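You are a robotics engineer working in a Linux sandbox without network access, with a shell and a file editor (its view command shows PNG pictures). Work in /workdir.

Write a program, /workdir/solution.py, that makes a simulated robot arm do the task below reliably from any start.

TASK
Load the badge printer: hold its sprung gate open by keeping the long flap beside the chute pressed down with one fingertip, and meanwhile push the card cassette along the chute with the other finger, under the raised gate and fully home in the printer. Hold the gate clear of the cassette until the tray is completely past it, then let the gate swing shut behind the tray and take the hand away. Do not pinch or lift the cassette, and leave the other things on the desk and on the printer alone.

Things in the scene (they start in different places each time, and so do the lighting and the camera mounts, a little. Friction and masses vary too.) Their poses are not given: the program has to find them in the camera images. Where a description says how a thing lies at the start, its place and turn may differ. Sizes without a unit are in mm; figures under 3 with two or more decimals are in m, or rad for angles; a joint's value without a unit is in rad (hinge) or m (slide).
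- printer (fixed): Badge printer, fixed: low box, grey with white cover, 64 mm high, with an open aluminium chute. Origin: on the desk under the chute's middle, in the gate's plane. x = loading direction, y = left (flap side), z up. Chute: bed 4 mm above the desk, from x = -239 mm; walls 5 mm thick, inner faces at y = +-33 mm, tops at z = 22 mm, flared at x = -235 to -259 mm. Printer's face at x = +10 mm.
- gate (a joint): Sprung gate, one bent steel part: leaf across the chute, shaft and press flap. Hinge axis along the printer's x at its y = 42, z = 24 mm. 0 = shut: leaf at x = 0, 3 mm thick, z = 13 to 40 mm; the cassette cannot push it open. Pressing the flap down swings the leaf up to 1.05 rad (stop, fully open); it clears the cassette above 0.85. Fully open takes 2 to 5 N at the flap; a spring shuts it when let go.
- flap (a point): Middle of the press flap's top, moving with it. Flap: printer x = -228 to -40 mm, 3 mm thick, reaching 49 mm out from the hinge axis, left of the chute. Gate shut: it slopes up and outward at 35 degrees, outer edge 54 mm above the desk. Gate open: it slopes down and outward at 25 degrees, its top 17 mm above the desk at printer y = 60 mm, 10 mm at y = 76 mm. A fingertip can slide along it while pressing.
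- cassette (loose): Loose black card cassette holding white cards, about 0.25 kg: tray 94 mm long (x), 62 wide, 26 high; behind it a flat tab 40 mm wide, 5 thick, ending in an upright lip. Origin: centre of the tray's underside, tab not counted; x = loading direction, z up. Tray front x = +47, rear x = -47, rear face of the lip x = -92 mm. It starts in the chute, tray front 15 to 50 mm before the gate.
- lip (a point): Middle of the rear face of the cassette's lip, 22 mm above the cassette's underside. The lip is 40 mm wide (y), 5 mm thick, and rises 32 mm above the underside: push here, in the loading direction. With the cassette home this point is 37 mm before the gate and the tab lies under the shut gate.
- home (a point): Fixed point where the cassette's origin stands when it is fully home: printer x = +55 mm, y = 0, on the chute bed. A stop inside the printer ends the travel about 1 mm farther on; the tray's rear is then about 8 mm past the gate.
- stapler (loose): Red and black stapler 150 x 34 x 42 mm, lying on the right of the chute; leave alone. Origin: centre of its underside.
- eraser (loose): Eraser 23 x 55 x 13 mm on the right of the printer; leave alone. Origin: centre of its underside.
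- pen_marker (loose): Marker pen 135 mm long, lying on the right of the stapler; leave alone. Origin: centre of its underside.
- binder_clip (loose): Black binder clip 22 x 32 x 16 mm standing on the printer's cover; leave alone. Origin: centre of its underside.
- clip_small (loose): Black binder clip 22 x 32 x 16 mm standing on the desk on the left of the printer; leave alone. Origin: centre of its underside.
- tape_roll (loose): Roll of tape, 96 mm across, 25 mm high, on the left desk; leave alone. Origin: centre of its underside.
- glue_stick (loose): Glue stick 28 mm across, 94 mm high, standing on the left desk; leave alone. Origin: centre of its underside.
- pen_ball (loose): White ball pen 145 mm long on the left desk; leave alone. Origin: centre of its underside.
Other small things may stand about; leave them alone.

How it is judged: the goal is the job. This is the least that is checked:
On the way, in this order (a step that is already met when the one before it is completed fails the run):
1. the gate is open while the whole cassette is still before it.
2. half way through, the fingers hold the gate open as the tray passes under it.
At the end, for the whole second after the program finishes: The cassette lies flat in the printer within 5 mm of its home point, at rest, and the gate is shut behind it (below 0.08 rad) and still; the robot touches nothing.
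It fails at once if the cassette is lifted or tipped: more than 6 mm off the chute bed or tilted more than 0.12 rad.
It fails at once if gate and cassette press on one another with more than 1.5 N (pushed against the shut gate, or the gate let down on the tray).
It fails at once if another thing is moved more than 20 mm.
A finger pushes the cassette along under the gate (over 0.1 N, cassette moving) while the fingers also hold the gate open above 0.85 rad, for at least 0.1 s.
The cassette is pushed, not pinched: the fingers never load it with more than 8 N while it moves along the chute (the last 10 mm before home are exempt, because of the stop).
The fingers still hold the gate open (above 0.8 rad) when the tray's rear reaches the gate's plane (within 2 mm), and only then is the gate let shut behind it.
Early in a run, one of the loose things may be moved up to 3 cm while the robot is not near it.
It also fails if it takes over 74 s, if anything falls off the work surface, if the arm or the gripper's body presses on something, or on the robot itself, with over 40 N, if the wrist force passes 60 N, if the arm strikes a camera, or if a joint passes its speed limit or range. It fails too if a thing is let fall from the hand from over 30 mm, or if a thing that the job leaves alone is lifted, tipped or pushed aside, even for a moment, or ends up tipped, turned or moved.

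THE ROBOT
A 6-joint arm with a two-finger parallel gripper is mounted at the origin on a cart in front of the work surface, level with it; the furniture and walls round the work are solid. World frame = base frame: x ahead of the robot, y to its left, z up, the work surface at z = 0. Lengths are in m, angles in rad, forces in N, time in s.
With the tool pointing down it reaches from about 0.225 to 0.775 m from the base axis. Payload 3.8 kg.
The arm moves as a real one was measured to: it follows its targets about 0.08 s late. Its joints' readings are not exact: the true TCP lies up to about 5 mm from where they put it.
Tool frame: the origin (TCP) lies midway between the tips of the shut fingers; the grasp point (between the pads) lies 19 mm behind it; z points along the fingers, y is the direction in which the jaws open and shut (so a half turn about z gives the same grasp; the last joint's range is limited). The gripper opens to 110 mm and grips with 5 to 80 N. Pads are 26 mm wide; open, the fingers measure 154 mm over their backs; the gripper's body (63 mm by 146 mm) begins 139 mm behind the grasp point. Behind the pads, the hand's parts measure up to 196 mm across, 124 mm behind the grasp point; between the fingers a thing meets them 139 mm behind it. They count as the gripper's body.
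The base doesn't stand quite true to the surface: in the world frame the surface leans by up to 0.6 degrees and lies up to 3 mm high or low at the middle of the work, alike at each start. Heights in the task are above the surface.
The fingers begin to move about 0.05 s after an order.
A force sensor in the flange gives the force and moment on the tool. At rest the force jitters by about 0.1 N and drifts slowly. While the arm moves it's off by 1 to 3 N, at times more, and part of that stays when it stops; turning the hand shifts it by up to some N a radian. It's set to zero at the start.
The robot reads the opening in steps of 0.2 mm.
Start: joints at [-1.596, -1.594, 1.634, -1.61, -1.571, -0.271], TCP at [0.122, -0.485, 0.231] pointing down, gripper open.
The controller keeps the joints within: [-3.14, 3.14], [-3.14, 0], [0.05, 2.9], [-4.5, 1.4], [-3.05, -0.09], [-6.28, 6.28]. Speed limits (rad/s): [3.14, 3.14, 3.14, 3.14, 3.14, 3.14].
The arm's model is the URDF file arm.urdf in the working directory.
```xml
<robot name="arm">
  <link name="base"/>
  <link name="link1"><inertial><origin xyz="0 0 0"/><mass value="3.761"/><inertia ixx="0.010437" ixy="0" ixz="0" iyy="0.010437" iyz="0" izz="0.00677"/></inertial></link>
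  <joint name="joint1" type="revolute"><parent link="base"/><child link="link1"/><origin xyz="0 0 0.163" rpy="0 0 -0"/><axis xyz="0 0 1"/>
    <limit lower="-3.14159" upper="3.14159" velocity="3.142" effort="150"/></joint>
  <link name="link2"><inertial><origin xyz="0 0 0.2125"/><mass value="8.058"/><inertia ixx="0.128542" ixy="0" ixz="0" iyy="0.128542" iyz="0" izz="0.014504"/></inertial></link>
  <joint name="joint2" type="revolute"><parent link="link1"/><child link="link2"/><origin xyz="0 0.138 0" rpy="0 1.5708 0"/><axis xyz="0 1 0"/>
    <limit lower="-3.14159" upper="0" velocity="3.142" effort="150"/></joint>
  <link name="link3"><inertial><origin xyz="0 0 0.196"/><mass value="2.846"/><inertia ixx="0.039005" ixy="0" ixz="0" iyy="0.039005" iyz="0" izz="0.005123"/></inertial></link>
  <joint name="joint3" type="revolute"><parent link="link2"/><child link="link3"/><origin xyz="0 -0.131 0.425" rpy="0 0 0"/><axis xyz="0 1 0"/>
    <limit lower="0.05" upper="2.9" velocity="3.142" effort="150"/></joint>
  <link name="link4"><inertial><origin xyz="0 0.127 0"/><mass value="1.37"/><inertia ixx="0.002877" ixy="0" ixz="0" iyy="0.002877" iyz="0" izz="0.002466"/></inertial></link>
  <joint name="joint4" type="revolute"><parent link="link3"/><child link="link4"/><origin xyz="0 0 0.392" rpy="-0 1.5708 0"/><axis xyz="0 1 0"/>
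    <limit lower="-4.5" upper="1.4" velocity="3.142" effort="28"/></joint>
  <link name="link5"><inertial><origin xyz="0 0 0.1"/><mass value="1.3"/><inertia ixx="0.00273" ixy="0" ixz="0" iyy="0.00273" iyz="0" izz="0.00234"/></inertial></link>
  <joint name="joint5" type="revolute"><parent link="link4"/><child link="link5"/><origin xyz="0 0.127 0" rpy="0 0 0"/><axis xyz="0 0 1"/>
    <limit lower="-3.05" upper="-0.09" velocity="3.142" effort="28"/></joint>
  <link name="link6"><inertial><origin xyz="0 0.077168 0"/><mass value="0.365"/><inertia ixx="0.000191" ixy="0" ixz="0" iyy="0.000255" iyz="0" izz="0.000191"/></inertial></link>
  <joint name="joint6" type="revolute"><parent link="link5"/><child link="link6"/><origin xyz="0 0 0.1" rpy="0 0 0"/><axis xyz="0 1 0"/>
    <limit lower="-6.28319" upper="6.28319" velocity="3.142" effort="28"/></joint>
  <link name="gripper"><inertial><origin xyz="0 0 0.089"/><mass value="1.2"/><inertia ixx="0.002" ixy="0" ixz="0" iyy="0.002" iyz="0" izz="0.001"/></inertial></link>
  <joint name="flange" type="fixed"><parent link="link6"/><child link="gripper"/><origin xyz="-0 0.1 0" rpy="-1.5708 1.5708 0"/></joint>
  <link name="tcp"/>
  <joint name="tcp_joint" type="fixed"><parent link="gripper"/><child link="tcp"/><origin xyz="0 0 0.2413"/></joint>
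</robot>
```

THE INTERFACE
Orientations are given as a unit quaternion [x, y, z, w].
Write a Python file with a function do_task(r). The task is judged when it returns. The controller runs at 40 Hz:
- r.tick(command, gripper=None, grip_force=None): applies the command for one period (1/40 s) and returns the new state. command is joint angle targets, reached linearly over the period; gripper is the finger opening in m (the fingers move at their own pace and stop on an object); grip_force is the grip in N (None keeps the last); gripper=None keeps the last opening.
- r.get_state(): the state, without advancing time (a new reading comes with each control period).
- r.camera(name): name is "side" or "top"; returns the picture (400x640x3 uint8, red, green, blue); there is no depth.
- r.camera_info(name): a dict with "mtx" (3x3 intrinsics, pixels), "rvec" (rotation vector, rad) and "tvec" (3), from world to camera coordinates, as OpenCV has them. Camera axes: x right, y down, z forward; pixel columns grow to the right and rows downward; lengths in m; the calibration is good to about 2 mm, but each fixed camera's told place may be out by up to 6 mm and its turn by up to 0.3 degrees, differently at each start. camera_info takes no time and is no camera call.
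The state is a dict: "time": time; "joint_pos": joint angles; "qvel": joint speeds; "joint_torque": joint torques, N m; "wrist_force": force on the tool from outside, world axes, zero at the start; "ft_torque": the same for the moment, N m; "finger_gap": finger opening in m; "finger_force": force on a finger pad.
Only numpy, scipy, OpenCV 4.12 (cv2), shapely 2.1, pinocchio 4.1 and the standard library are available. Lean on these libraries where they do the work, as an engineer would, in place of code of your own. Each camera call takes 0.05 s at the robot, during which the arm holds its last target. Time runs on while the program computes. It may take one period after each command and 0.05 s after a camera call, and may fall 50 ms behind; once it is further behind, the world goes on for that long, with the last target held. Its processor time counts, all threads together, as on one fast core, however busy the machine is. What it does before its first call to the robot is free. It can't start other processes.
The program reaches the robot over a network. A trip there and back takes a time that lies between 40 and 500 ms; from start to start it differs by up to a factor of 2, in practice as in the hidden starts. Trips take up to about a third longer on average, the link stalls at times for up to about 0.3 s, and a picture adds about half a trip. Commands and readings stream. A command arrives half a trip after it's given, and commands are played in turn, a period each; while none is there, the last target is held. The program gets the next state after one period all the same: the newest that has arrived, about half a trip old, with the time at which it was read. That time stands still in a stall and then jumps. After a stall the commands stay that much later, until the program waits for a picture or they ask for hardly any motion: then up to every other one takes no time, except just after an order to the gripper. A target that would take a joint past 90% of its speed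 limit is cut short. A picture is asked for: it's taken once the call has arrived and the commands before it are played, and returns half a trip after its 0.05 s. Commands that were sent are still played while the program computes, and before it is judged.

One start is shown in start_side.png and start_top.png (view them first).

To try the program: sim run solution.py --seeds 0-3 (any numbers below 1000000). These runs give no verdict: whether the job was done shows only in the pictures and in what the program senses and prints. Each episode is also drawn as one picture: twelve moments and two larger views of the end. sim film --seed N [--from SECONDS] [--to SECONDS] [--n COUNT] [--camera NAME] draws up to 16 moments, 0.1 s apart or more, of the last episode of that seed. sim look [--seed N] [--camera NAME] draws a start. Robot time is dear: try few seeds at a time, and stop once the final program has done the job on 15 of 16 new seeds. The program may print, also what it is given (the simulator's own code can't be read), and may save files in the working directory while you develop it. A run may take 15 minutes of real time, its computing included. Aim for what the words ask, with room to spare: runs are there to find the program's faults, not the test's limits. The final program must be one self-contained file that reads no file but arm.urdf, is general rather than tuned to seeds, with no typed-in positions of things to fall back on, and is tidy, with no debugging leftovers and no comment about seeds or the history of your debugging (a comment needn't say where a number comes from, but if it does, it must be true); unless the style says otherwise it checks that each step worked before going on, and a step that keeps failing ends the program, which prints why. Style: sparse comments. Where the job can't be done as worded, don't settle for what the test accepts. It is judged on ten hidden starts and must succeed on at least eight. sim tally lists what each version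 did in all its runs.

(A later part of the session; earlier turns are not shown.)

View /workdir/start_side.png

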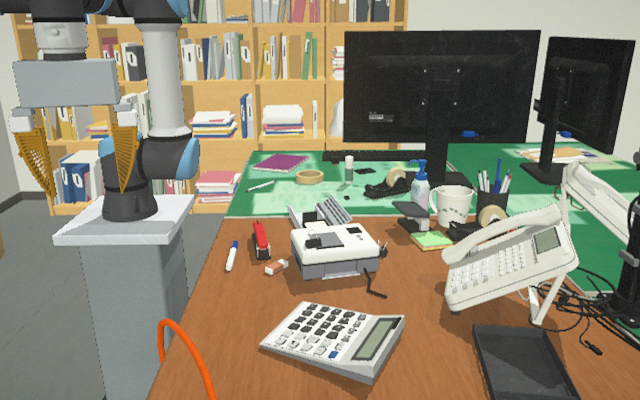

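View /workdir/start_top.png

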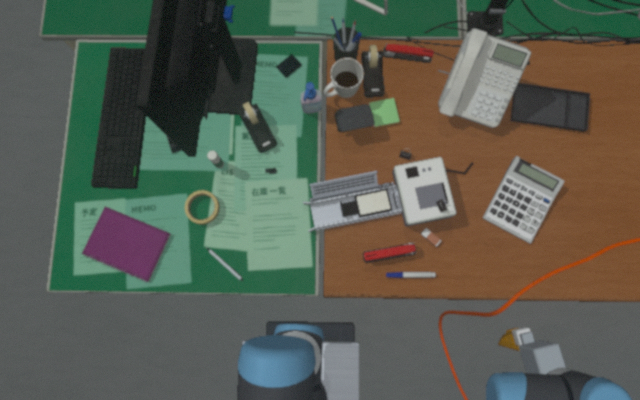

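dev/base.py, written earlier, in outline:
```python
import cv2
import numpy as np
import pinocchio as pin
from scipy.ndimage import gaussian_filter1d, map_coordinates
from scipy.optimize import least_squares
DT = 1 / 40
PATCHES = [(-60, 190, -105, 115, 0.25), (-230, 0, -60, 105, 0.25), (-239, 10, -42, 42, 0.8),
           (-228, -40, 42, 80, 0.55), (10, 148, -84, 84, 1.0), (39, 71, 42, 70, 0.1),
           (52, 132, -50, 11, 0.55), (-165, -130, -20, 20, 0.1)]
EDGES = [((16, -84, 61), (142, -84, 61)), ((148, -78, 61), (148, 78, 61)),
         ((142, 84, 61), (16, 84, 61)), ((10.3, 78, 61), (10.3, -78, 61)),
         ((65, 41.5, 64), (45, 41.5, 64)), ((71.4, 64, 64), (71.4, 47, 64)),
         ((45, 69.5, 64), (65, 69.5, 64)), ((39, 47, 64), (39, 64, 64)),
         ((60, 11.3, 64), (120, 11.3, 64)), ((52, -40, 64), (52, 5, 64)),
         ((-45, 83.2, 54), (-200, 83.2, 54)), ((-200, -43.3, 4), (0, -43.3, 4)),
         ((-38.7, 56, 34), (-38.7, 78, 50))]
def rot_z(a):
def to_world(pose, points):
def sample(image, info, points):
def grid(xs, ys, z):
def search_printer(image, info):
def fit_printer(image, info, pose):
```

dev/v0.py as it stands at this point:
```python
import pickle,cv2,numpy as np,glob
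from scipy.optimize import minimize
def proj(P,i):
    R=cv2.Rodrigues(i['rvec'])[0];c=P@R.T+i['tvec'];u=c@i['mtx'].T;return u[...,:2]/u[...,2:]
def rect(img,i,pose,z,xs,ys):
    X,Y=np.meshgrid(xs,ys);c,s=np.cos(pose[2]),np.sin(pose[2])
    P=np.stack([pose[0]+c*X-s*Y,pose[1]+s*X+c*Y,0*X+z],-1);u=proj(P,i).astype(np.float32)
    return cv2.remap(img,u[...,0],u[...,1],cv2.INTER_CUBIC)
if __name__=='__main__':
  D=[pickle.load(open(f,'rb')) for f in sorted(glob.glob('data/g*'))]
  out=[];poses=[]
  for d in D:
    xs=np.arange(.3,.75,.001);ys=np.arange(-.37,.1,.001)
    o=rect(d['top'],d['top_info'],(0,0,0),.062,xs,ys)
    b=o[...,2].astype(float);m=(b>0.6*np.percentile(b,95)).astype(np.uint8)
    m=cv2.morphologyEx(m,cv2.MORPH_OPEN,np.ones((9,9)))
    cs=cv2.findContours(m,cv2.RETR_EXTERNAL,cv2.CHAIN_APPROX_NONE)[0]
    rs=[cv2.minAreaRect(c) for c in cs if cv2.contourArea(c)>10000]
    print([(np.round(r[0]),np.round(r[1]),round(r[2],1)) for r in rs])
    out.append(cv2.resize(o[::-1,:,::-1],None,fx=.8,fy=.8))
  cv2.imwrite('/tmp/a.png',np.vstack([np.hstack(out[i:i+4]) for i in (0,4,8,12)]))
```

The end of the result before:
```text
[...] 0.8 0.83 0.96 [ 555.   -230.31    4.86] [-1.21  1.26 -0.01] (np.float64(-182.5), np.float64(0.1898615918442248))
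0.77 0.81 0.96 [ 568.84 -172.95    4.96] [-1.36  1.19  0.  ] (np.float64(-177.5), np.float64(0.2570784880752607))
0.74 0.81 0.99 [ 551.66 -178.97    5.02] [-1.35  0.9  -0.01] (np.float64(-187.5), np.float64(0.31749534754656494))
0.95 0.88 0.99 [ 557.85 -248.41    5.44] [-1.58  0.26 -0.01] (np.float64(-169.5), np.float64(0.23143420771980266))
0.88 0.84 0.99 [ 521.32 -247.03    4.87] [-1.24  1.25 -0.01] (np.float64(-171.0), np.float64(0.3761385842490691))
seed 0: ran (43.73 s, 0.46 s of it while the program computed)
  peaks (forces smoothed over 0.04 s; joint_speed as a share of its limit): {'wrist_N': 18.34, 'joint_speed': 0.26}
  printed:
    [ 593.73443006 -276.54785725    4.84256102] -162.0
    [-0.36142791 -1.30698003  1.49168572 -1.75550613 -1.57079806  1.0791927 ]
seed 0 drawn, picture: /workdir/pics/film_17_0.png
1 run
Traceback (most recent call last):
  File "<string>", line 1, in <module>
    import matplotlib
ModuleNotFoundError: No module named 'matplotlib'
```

```bash
cd /workdir; cat > dev/plot.py <<'E'
import numpy as np,cv2
def plot(t,rows,fn='/tmp/p.png',W=1600,H=220):
    out=[];C=[(0,0,255),(0,150,0),(255,0,0),(0,0,0)]
    for name,Y in rows:
        Y=np.atleast_2d(Y.T).T;im=np.full((H,W,3),255,np.uint8);lo,hi=Y.min(),Y.max()+1e-9
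        fx=lambda t_:50+(t_-t[0])/(t[-1]-t[0])*(W-60);fy=lambda y:H-10-(y-lo)/(hi-lo)*(H-20)
        for y in np.linspace(lo,hi,7):cv2.line(im,(50,int(fy(y))),(W,int(fy(y))),(225,)*3);cv2.putText(im,f'{y:.2f}',(0,int(fy(y))+4),0,.4,(0,0,0))
        for x in range(int(t[0])+1,int(t[-1])+1):
            cv2.line(im,(int(fx(x)),0),(int(fx(x)),H),(235,)*3)
            if x%2==0:cv2.putText(im,str(x),(int(fx(x)),H-2),0,.4,(0,0,0))
        for k in range(Y.shape[1]):cv2.polylines(im,[np.c_[fx(t),fy(Y[:,k])].astype(np.int32)],False,C[k],1,cv2.LINE_AA)
        cv2.putText(im,name,(60,15),0,.5,(0,0,0));out.append(im)
    cv2.imwrite(fn,np.vstack(out))
E
cat > dev/s1.py <<'E'
import sys,pickle;sys.path.insert(0,'dev')
from plot import *
L,pics,p,i,j=pickle.load(open(sys.argv[1],'rb'))
L=L[(L[:,0]>4)&(L[:,0]<L[-1,0]-4)]
plot(L[:,0],[('x',L[:,4]),('z',np.minimum(L[:,6],70)),('F',L[:,7:10]),('M',L[:,10:13]),('cmd-meas',np.clip(L[:,1:4]-L[:,4:7],-4,4)),('gap',L[:,13]*1e3),('ff',L[:,14])],H=200)
o=[np.hstack([cv2.resize(a[150:290,250:430],None,fx=3,fy=3,interpolation=cv2.INTER_CUBIC),cv2.resize(b[130:270,290:480],None,fx=3,fy=3,interpolation=cv2.INTER_CUBIC)]) for a,b,_ in pics]
cv2.imwrite('/tmp/a.png',np.vstack([np.hstack(o[k:k+2]) for k in (0,2,4)])[...,::-1])
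E
python dev/s1.py data/e0.pkl
```

View /tmp/p.png

View /tmp/a.png

View /workdir/pics/film_17_0.png

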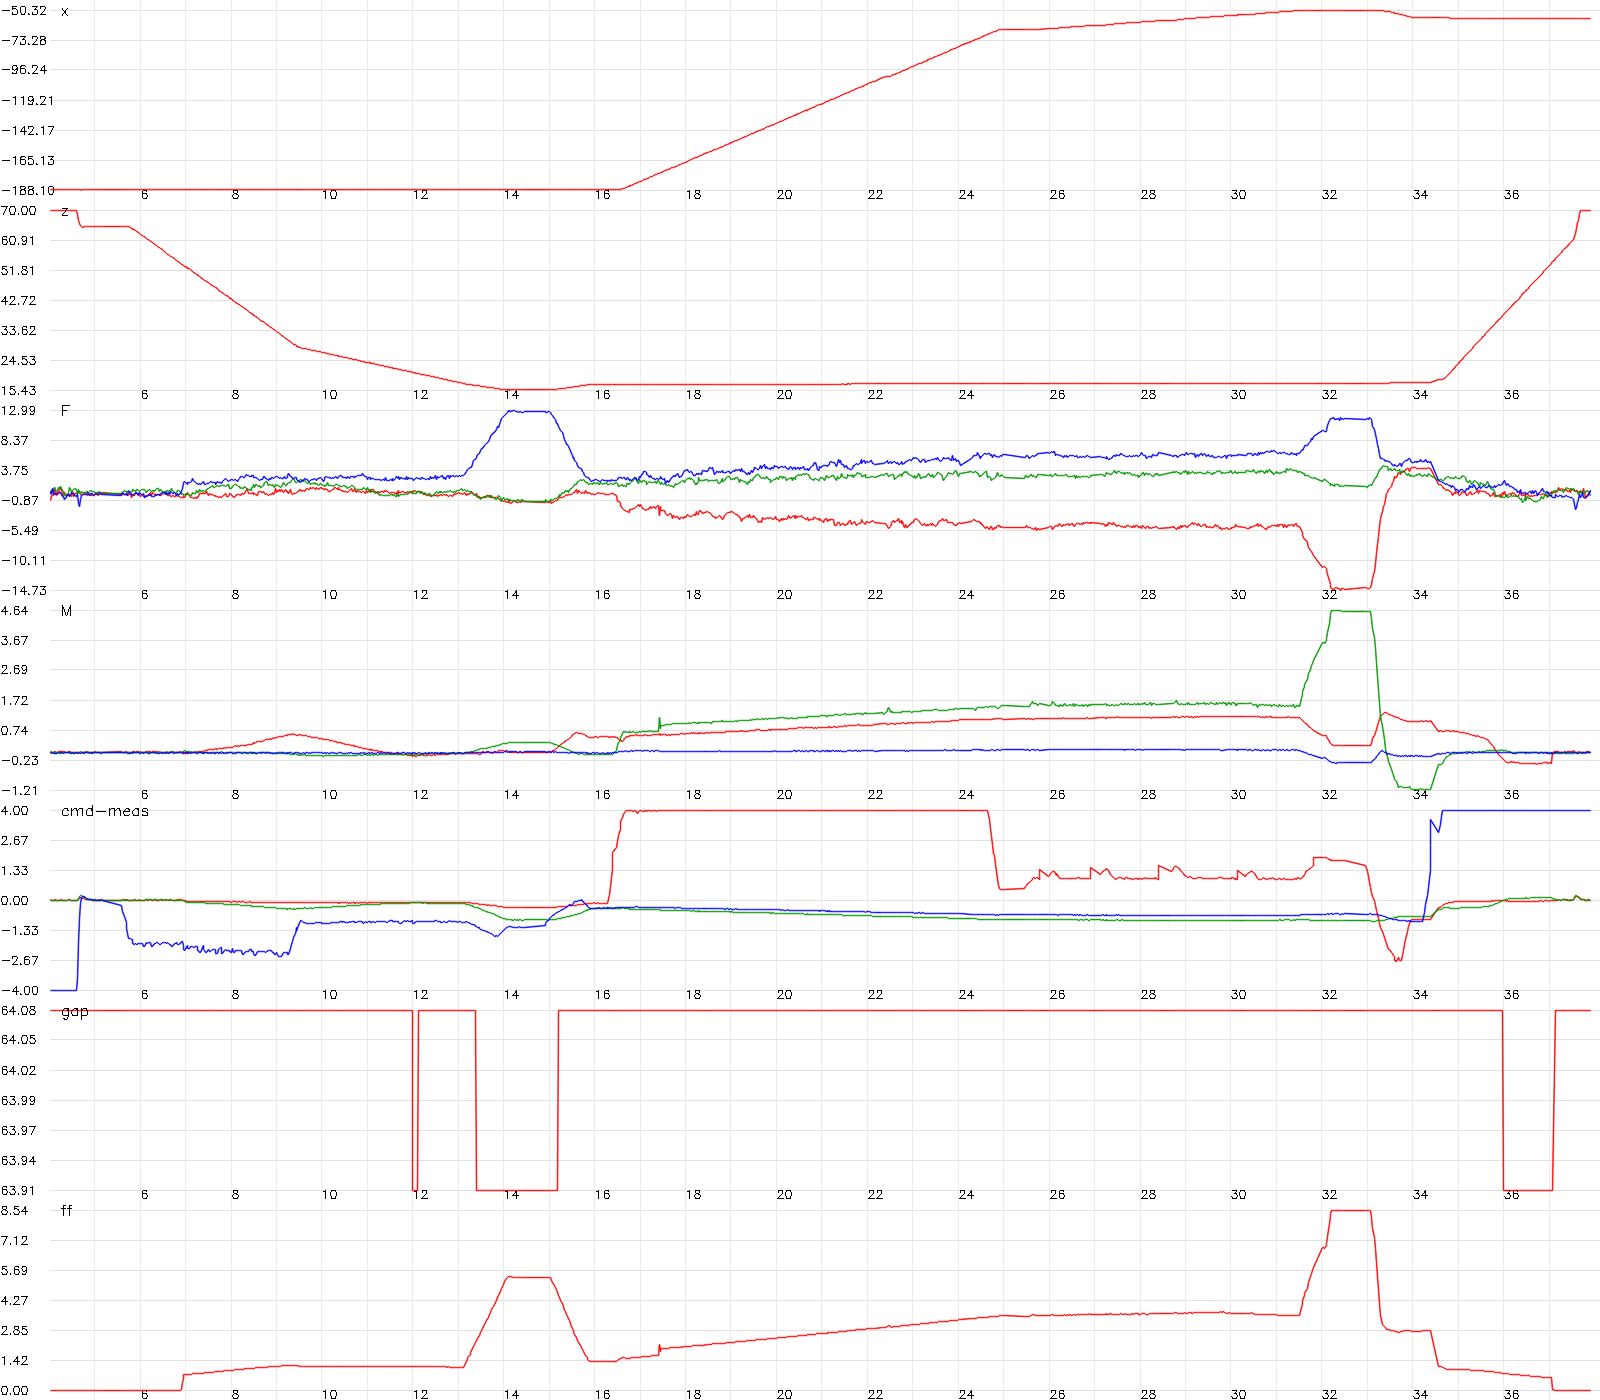

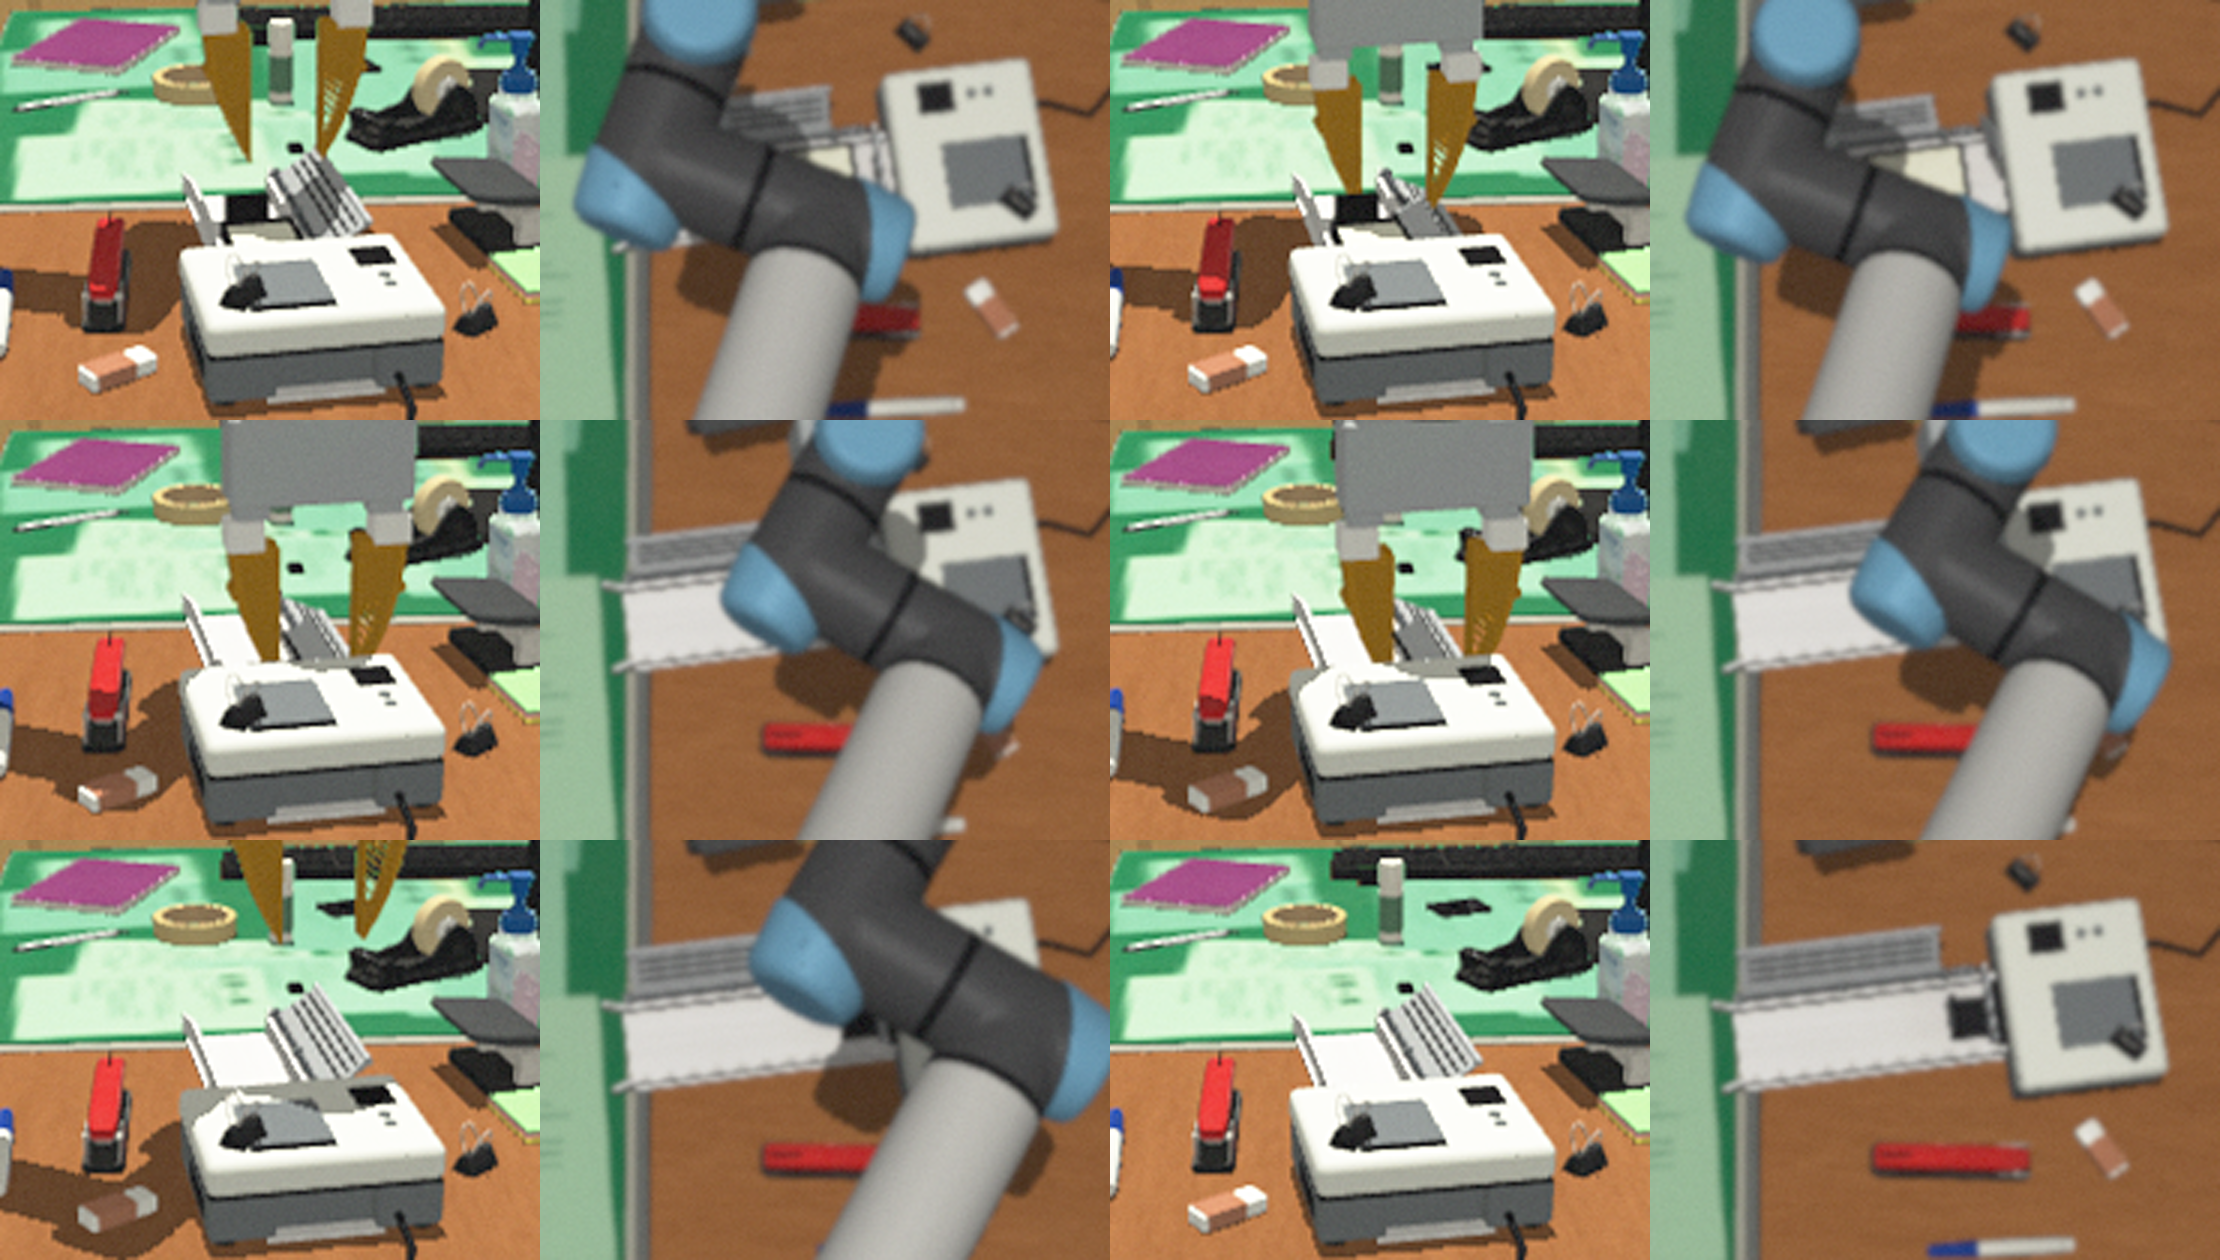

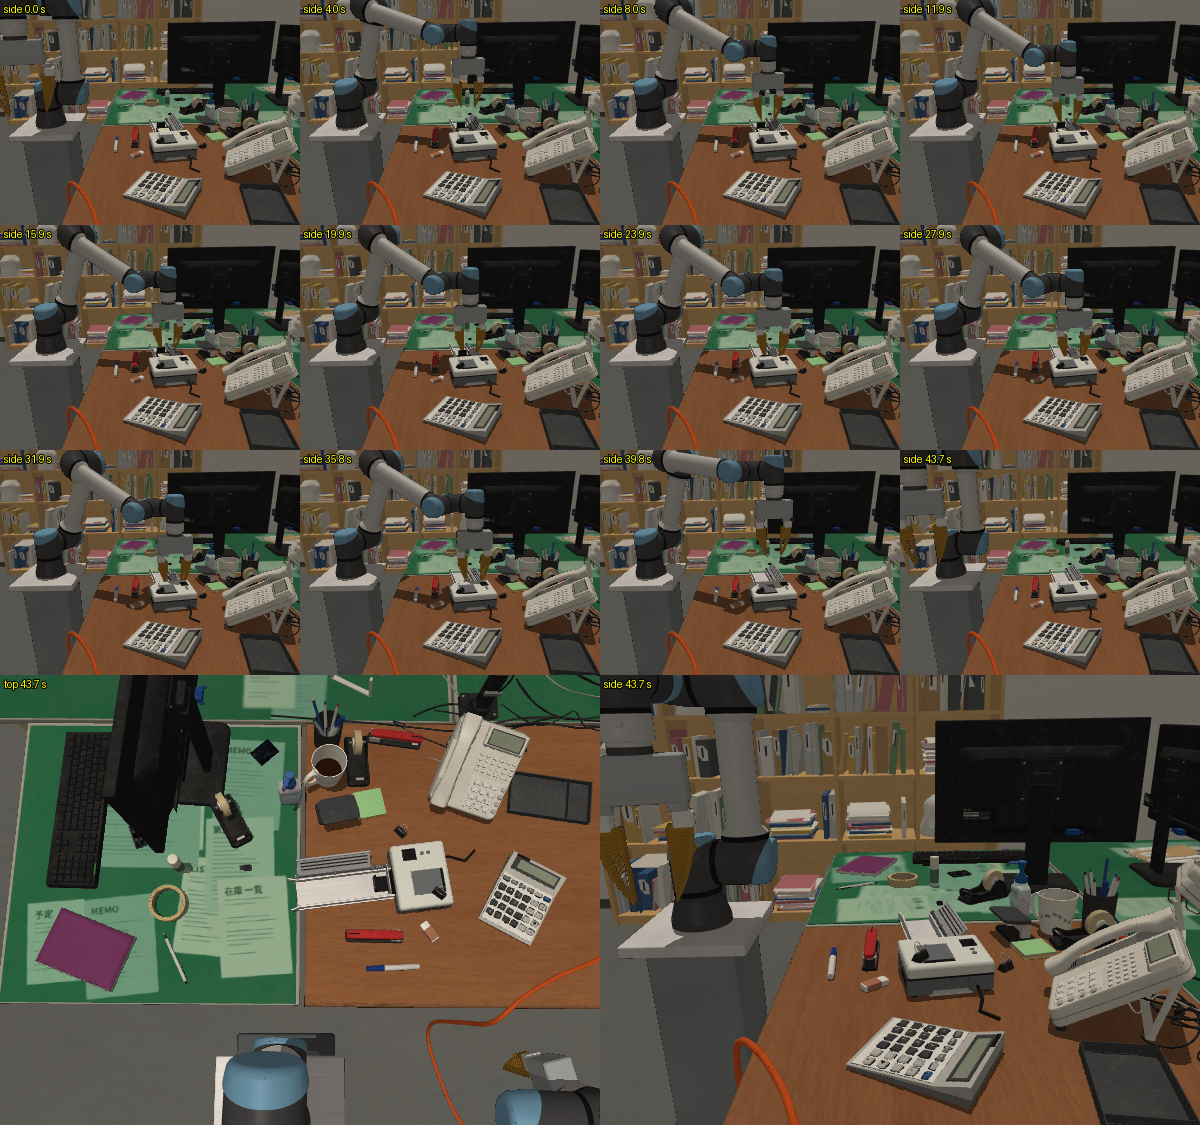

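```bash
cd /workdir; python - <<'E'
import pickle,numpy as np,cv2,sys
sys.path.insert(0,'dev')
from base import *
np.set_printoptions(precision=3,suppress=True,linewidth=170)
L,pics,p,i,j=pickle.load(open('data/e0.pkl','rb'))
for a,b,s in((6.85,7.1,1),(12.8,14,4),(16.2,17.6,2),(31.2,32.2,3),(36.9,37.2,1)):
    print(L[(L[:,0]>a)&(L[:,0]<b)][::s][:,[0,1,3,4,5,6,7,8,9,11,14]]);print()
im=pics[-1][1][...,2].astype(float)
xs=np.arange(-60,10,2.)
print(np.c_[xs,sample(im,i,to_world(p,grid(xs,np.arange(-10,11,2),4))).mean(0)].T.round())
o=[cv2.resize(a[185:255,300:390],None,fx=8,fy=8,interpolation=cv2.INTER_CUBIC) for a,b,_ in pics[:4]]
cv2.imwrite('/tmp/a.png',np.vstack([np.hstack(o[:2]),np.hstack(o[2:])])[...,::-1])
E
```

View /tmp/a.png

```text
[[   6.883 -188.      52.    -188.008   36.008   53.914   -0.519    0.435    0.103    0.021    0.   ]
 [   6.917 -188.      51.75  -188.004   36.      53.574   -0.426    0.053    0.371    0.022    0.018]
 [   6.942 -188.      51.5   -187.996   36.005   53.328   -0.452    0.192    0.851    0.041    0.339]
 [   6.95  -188.      51.25  -187.989   36.005   53.258   -0.458   -0.067    1.606    0.043    0.563]
 [   6.958 -188.      51.    -187.99    36.017   53.185   -0.373   -0.183    1.783    0.058    0.756]
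 [   6.983 -188.      50.75  -187.982   36.05    52.981   -0.539   -0.042    1.945    0.062    0.73 ]
 [   7.033 -188.      50.5   -187.955   36.091   52.541    0.307    0.203    1.503    0.024    0.737]
 [   7.05  -188.      50.25  -187.95    36.1     52.384    0.131    0.016    1.819    0.035    0.741]
 [   7.075 -188.      50.    -187.946   36.1     52.15    -0.209    0.047    1.795    0.033    0.746]]

[[  12.817 -188.      17.402 -187.883   36.143   18.316   -0.174    0.51     2.427    0.002    1.089]
 [  12.908 -188.      17.101 -187.882   36.154   18.042    0.094    0.433    2.676   -0.01     1.09 ]
 [  13.    -188.      16.801 -187.884   36.159   17.773    0.225    0.636    2.762   -0.008    1.089]
 [  13.092 -188.      16.5   -187.89    36.162   17.497   -0.047    0.582    2.868   -0.01     1.087]
 [  13.208 -188.      16.199 -187.886   36.203   17.189    0.135    0.547    3.833    0.017    1.479]
 [  13.3   -188.      15.899 -187.85    36.263   17.002    0.372    0.217    4.193    0.044    1.872]
 [  13.408 -188.      15.598 -187.835   36.347   16.78     0.056   -0.257    5.707    0.092    2.346]
 [  13.492 -188.      15.297 -187.808   36.4     16.604   -0.477   -0.74     6.681    0.131    2.726]
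 [  13.6   -188.      14.997 -187.781   36.492   16.386   -0.318   -0.498    7.67     0.153    3.183]
 [  13.708 -188.      14.696 -187.765   36.578   16.172   -0.231   -0.452    8.846    0.177    3.684]
 [  13.792 -188.      14.395 -187.752   36.636   16.003   -0.408   -0.591    9.599    0.218    4.073]
 [  13.883 -188.      14.245 -187.718   36.716   15.826   -0.658   -0.209   10.35     0.236    4.465]]

[[  16.233 -188.      16.745 -187.863   36.382   17.105   -0.073    1.731    2.153   -0.053    1.366]
 [  16.283 -188.      16.745 -187.857   36.378   17.098   -0.081    1.444    1.974   -0.058    1.366]
 [  16.317 -187.625   16.745 -187.863   36.374   17.1     -0.078    1.467    2.198   -0.052    1.366]
 [  16.367 -186.875   16.745 -187.862   36.384   17.099    0.099    1.714    2.297   -0.056    1.366]
 [  16.4   -186.125   16.745 -187.855   36.389   17.112    0.096    1.491    2.174   -0.055    1.366]
 [  16.483 -185.375   16.745 -187.702   36.361   17.099   -0.168    1.78     2.144    0.084    1.368]
 [  16.533 -184.625   16.745 -187.488   36.372   17.093   -1.09     1.203    2.605    0.342    1.442]
 [  16.575 -183.875   16.745 -187.344   36.361   17.076   -1.719    1.373    2.564    0.487    1.506]
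 [  16.633 -183.125   16.745 -186.944   36.354   17.058   -2.36     1.261    2.662    0.679    1.545]
 [  16.683 -182.375   16.745 -186.309   36.385   17.058   -2.517    1.241    2.276    0.669    1.515]
 [  16.708 -181.625   16.745 -185.952   36.391   17.059   -2.714    1.686    2.424    0.684    1.508]
 [  16.758 -180.875   16.745 -185.199   36.399   17.058   -2.72     1.572    2.183    0.676    1.514]
 [  16.8   -180.125   16.745 -184.585   36.405   17.057   -2.292    2.012    2.177    0.674    1.524]
 [  16.875 -179.375   16.745 -183.46    36.413   17.061   -2.146    2.246    2.599    0.667    1.54 ]
 [  16.942 -178.625   16.745 -182.458   36.416   17.056   -1.692    1.863    2.207    0.672    1.553]
 [  16.983 -177.875   16.745 -181.833   36.421   17.061   -1.901    2.276    2.757    0.678    1.561]
 [  17.025 -177.125   16.745 -181.21    36.423   17.071   -1.926    1.777    3.013    0.687    1.569]
 [  17.083 -176.375   16.745 -180.329   36.422   17.07    -2.215    2.099    3.487    0.694    1.58 ]
 [  17.133 -175.625   16.745 -179.573   36.418   17.066   -2.323    1.905    3.366    0.695    1.59 ]
 [  17.175 -174.875   16.745 -178.962   36.424   17.07    -2.395    1.838    2.84     0.696    1.598]
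 [  17.233 -174.125   16.745 -178.084   36.429   17.074   -1.911    1.792    2.929    0.701    1.609]
 [  17.267 -173.375   16.745 -177.58    36.426   17.07    -2.079    1.879    2.472    0.691    1.615]
 [  17.333 -172.625   16.745 -176.592   36.433   17.071   -2.111    1.912    2.359    0.694    1.628]
 [  17.383 -171.875   16.745 -175.839   36.432   17.073   -1.666    2.142    2.487    0.697    1.638]
 [  17.433 -171.125   16.745 -175.099   36.437   17.078   -3.27     1.89     2.487    1.144    2.136]
 [  17.45  -170.375   16.745 -174.886   36.447   17.075   -2.266    1.553    2.763    0.894    1.968]
 [  17.525 -169.625   16.745 -173.805   36.448   17.072   -2.547    1.522    2.282    0.88     1.97 ]
 [  17.567 -168.875   16.745 -173.179   36.452   17.078   -2.965    1.568    1.625    0.914    1.977]]

[[ 31.208 -50.562  16.745 -51.483  36.883  17.419  -4.737   3.41    6.322   1.512   3.539]
 [ 31.283 -50.375  16.745 -51.295  36.889  17.422  -4.835   3.771   6.154   1.533   3.535]
 [ 31.358 -50.187  16.745 -51.113  36.892  17.423  -4.635   3.697   6.31    1.526   3.528]
 [ 31.433 -50.     16.745 -50.927  36.882  17.416  -4.479   3.643   6.042   1.517   3.517]
 [ 31.508 -49.812  16.745 -50.755  36.885  17.42   -4.88    3.52    6.289   1.511   3.513]
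 [ 31.583 -49.625  16.745 -50.665  36.884  17.397  -6.311   3.21    6.818   2.008   4.259]
 [ 31.65  -49.437  16.745 -50.626  36.888  17.394  -6.953   2.981   7.5     2.302   4.675]
 [ 31.717 -49.25   16.745 -50.586  36.885  17.384  -8.141   2.947   7.903   2.564   5.119]
 [ 31.792 -49.062  16.745 -50.541  36.89   17.375  -9.146   2.481   8.517   2.9     5.656]
 [ 31.817 -48.875  16.745 -50.525  36.899  17.385  -9.453   2.662   8.947   3.008   5.825]
 [ 31.817 -48.687  16.745 -50.525  36.899  17.385  -9.453   2.662   8.947   3.008   5.825]
 [ 32.033 -48.562  16.745 -50.449  36.897  17.382 -11.149   2.227   9.787   3.572   6.741]
 [ 32.1   -48.562  16.745 -50.44   36.902  17.373 -11.606   2.104   9.791   3.708   6.942]
 [ 32.183 -48.562  16.745 -50.335  36.905  17.364 -13.867   1.638  11.645   4.478   8.289]]

[[ 36.917 -56.563  56.87  -56.519  35.89   51.893  -0.199   0.119   0.344   0.01    0.599]
 [ 36.958 -56.563  57.245 -56.524  35.889  52.51   -0.292  -0.17    0.496   0.017   0.591]
 [ 36.967 -56.563  57.62  -56.525  35.888  52.636  -0.117  -0.417   0.188   0.021   0.59 ]
 [ 36.983 -56.563  57.995 -56.516  35.888  52.888  -0.261  -0.056   0.334   0.005   0.587]
 [ 37.008 -56.563  58.37  -56.527  35.892  53.264   0.006  -0.065  -0.179   0.014   0.582]
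 [ 37.05  -56.563  58.745 -56.526  35.894  53.887   0.392  -0.336  -0.239   0.001   0.574]
 [ 37.058 -56.563  59.12  -56.524  35.884  54.005   0.132  -0.183  -0.354   0.007   0.573]
 [ 37.083 -56.563  59.495 -56.527  35.919  54.382   0.346   0.427  -0.551  -0.012   0.021]
 [ 37.133 -56.563  59.87  -56.546  35.985  55.139   0.359   0.671  -0.407  -0.004   0.   ]
 [ 37.15  -56.563  60.245 -56.553  35.996  55.384   0.273   0.446  -0.029   0.002   0.   ]
 [ 37.175 -56.563  60.62  -56.562  35.997  55.757   0.487   0.638  -0.275  -0.009   0.   ]]

[[-60. -58. -56. -54. -52. -50. -48. -46. -44. -42. -40. -38. -36. -34. -32. -30. -28. -26. -24. -22. -20. -18. -16. -14. -12. -10.  -8.  -6.  -4.  -2.   0.   2.   4.
    6.   8.]
 [204. 203. 203. 203. 203. 203. 202. 202. 201. 200. 194. 175. 143. 106.  74.  54.  43.  37.  36.  39.  41.  39.  39.  40.  42.  41.  39.  38.  40.  45.  59.  81. 105.
  120. 116.]]
```

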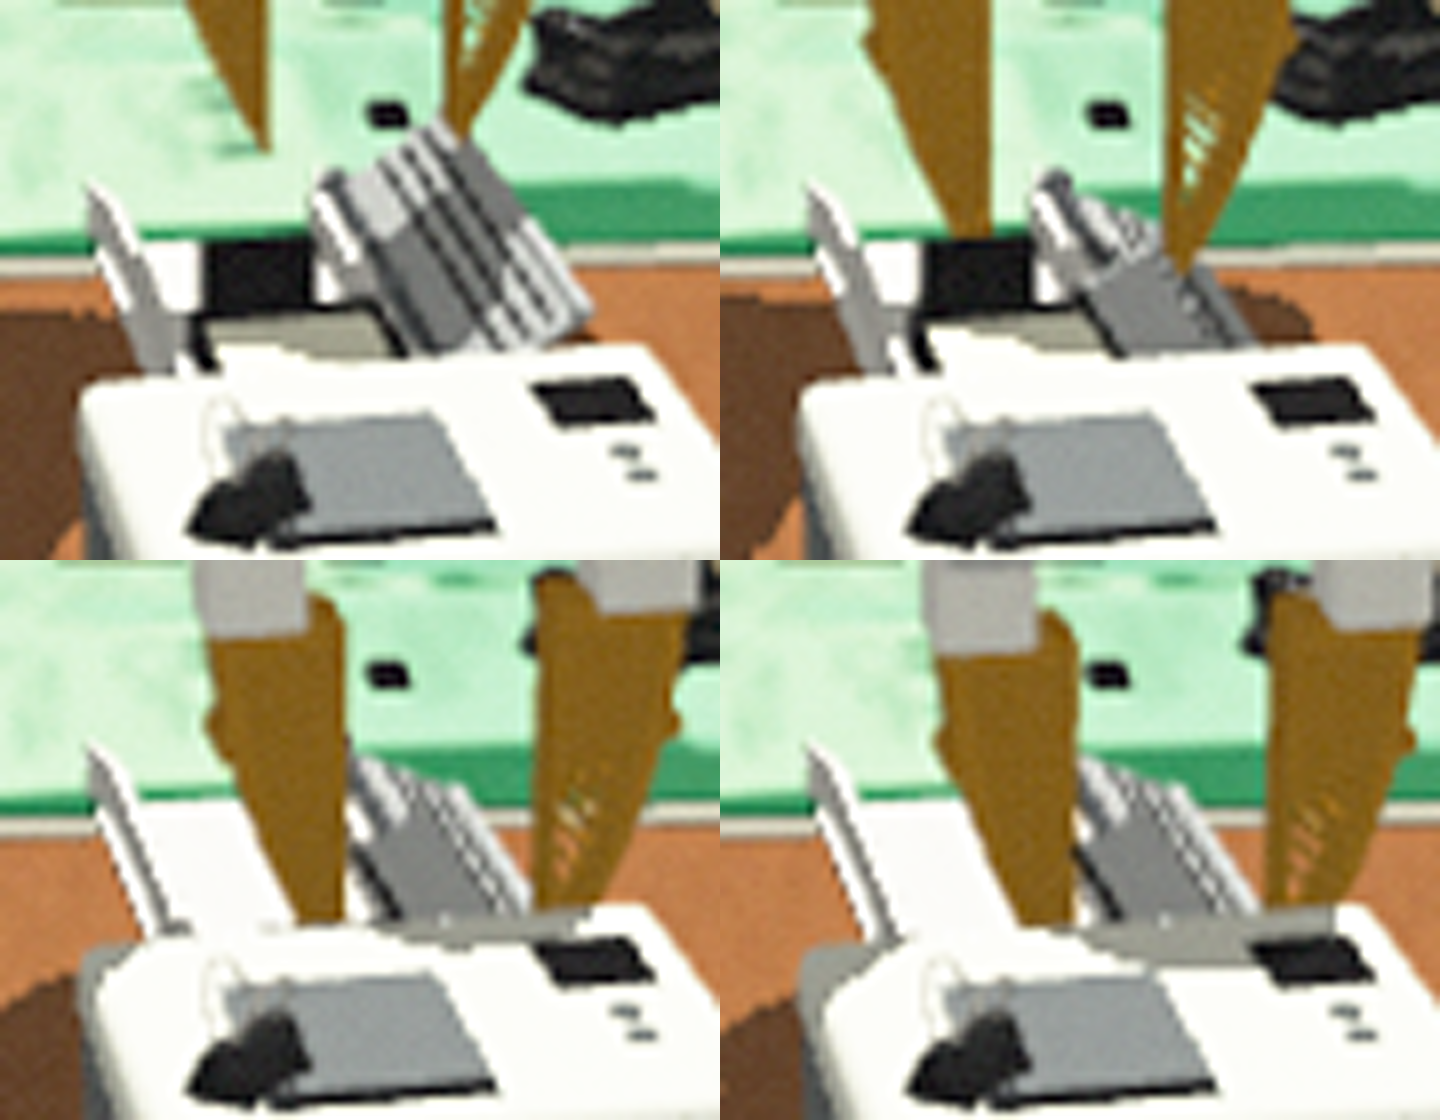

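```bash
cd /workdir; python - <<'E'
import pickle,numpy as np,cv2
L,pics,p,i,j=pickle.load(open('data/e0.pkl','rb'));g=pickle.load(open('data/g00.pkl','rb'))
d=lambda a:np.clip(cv2.absdiff(a,g['top']).astype(int)*3,0,255).astype(np.uint8)
cv2.imwrite('/tmp/a.png',np.hstack([d(pics[0][1]),d(pics[-1][1])]))
E
```

View /tmp/a.png

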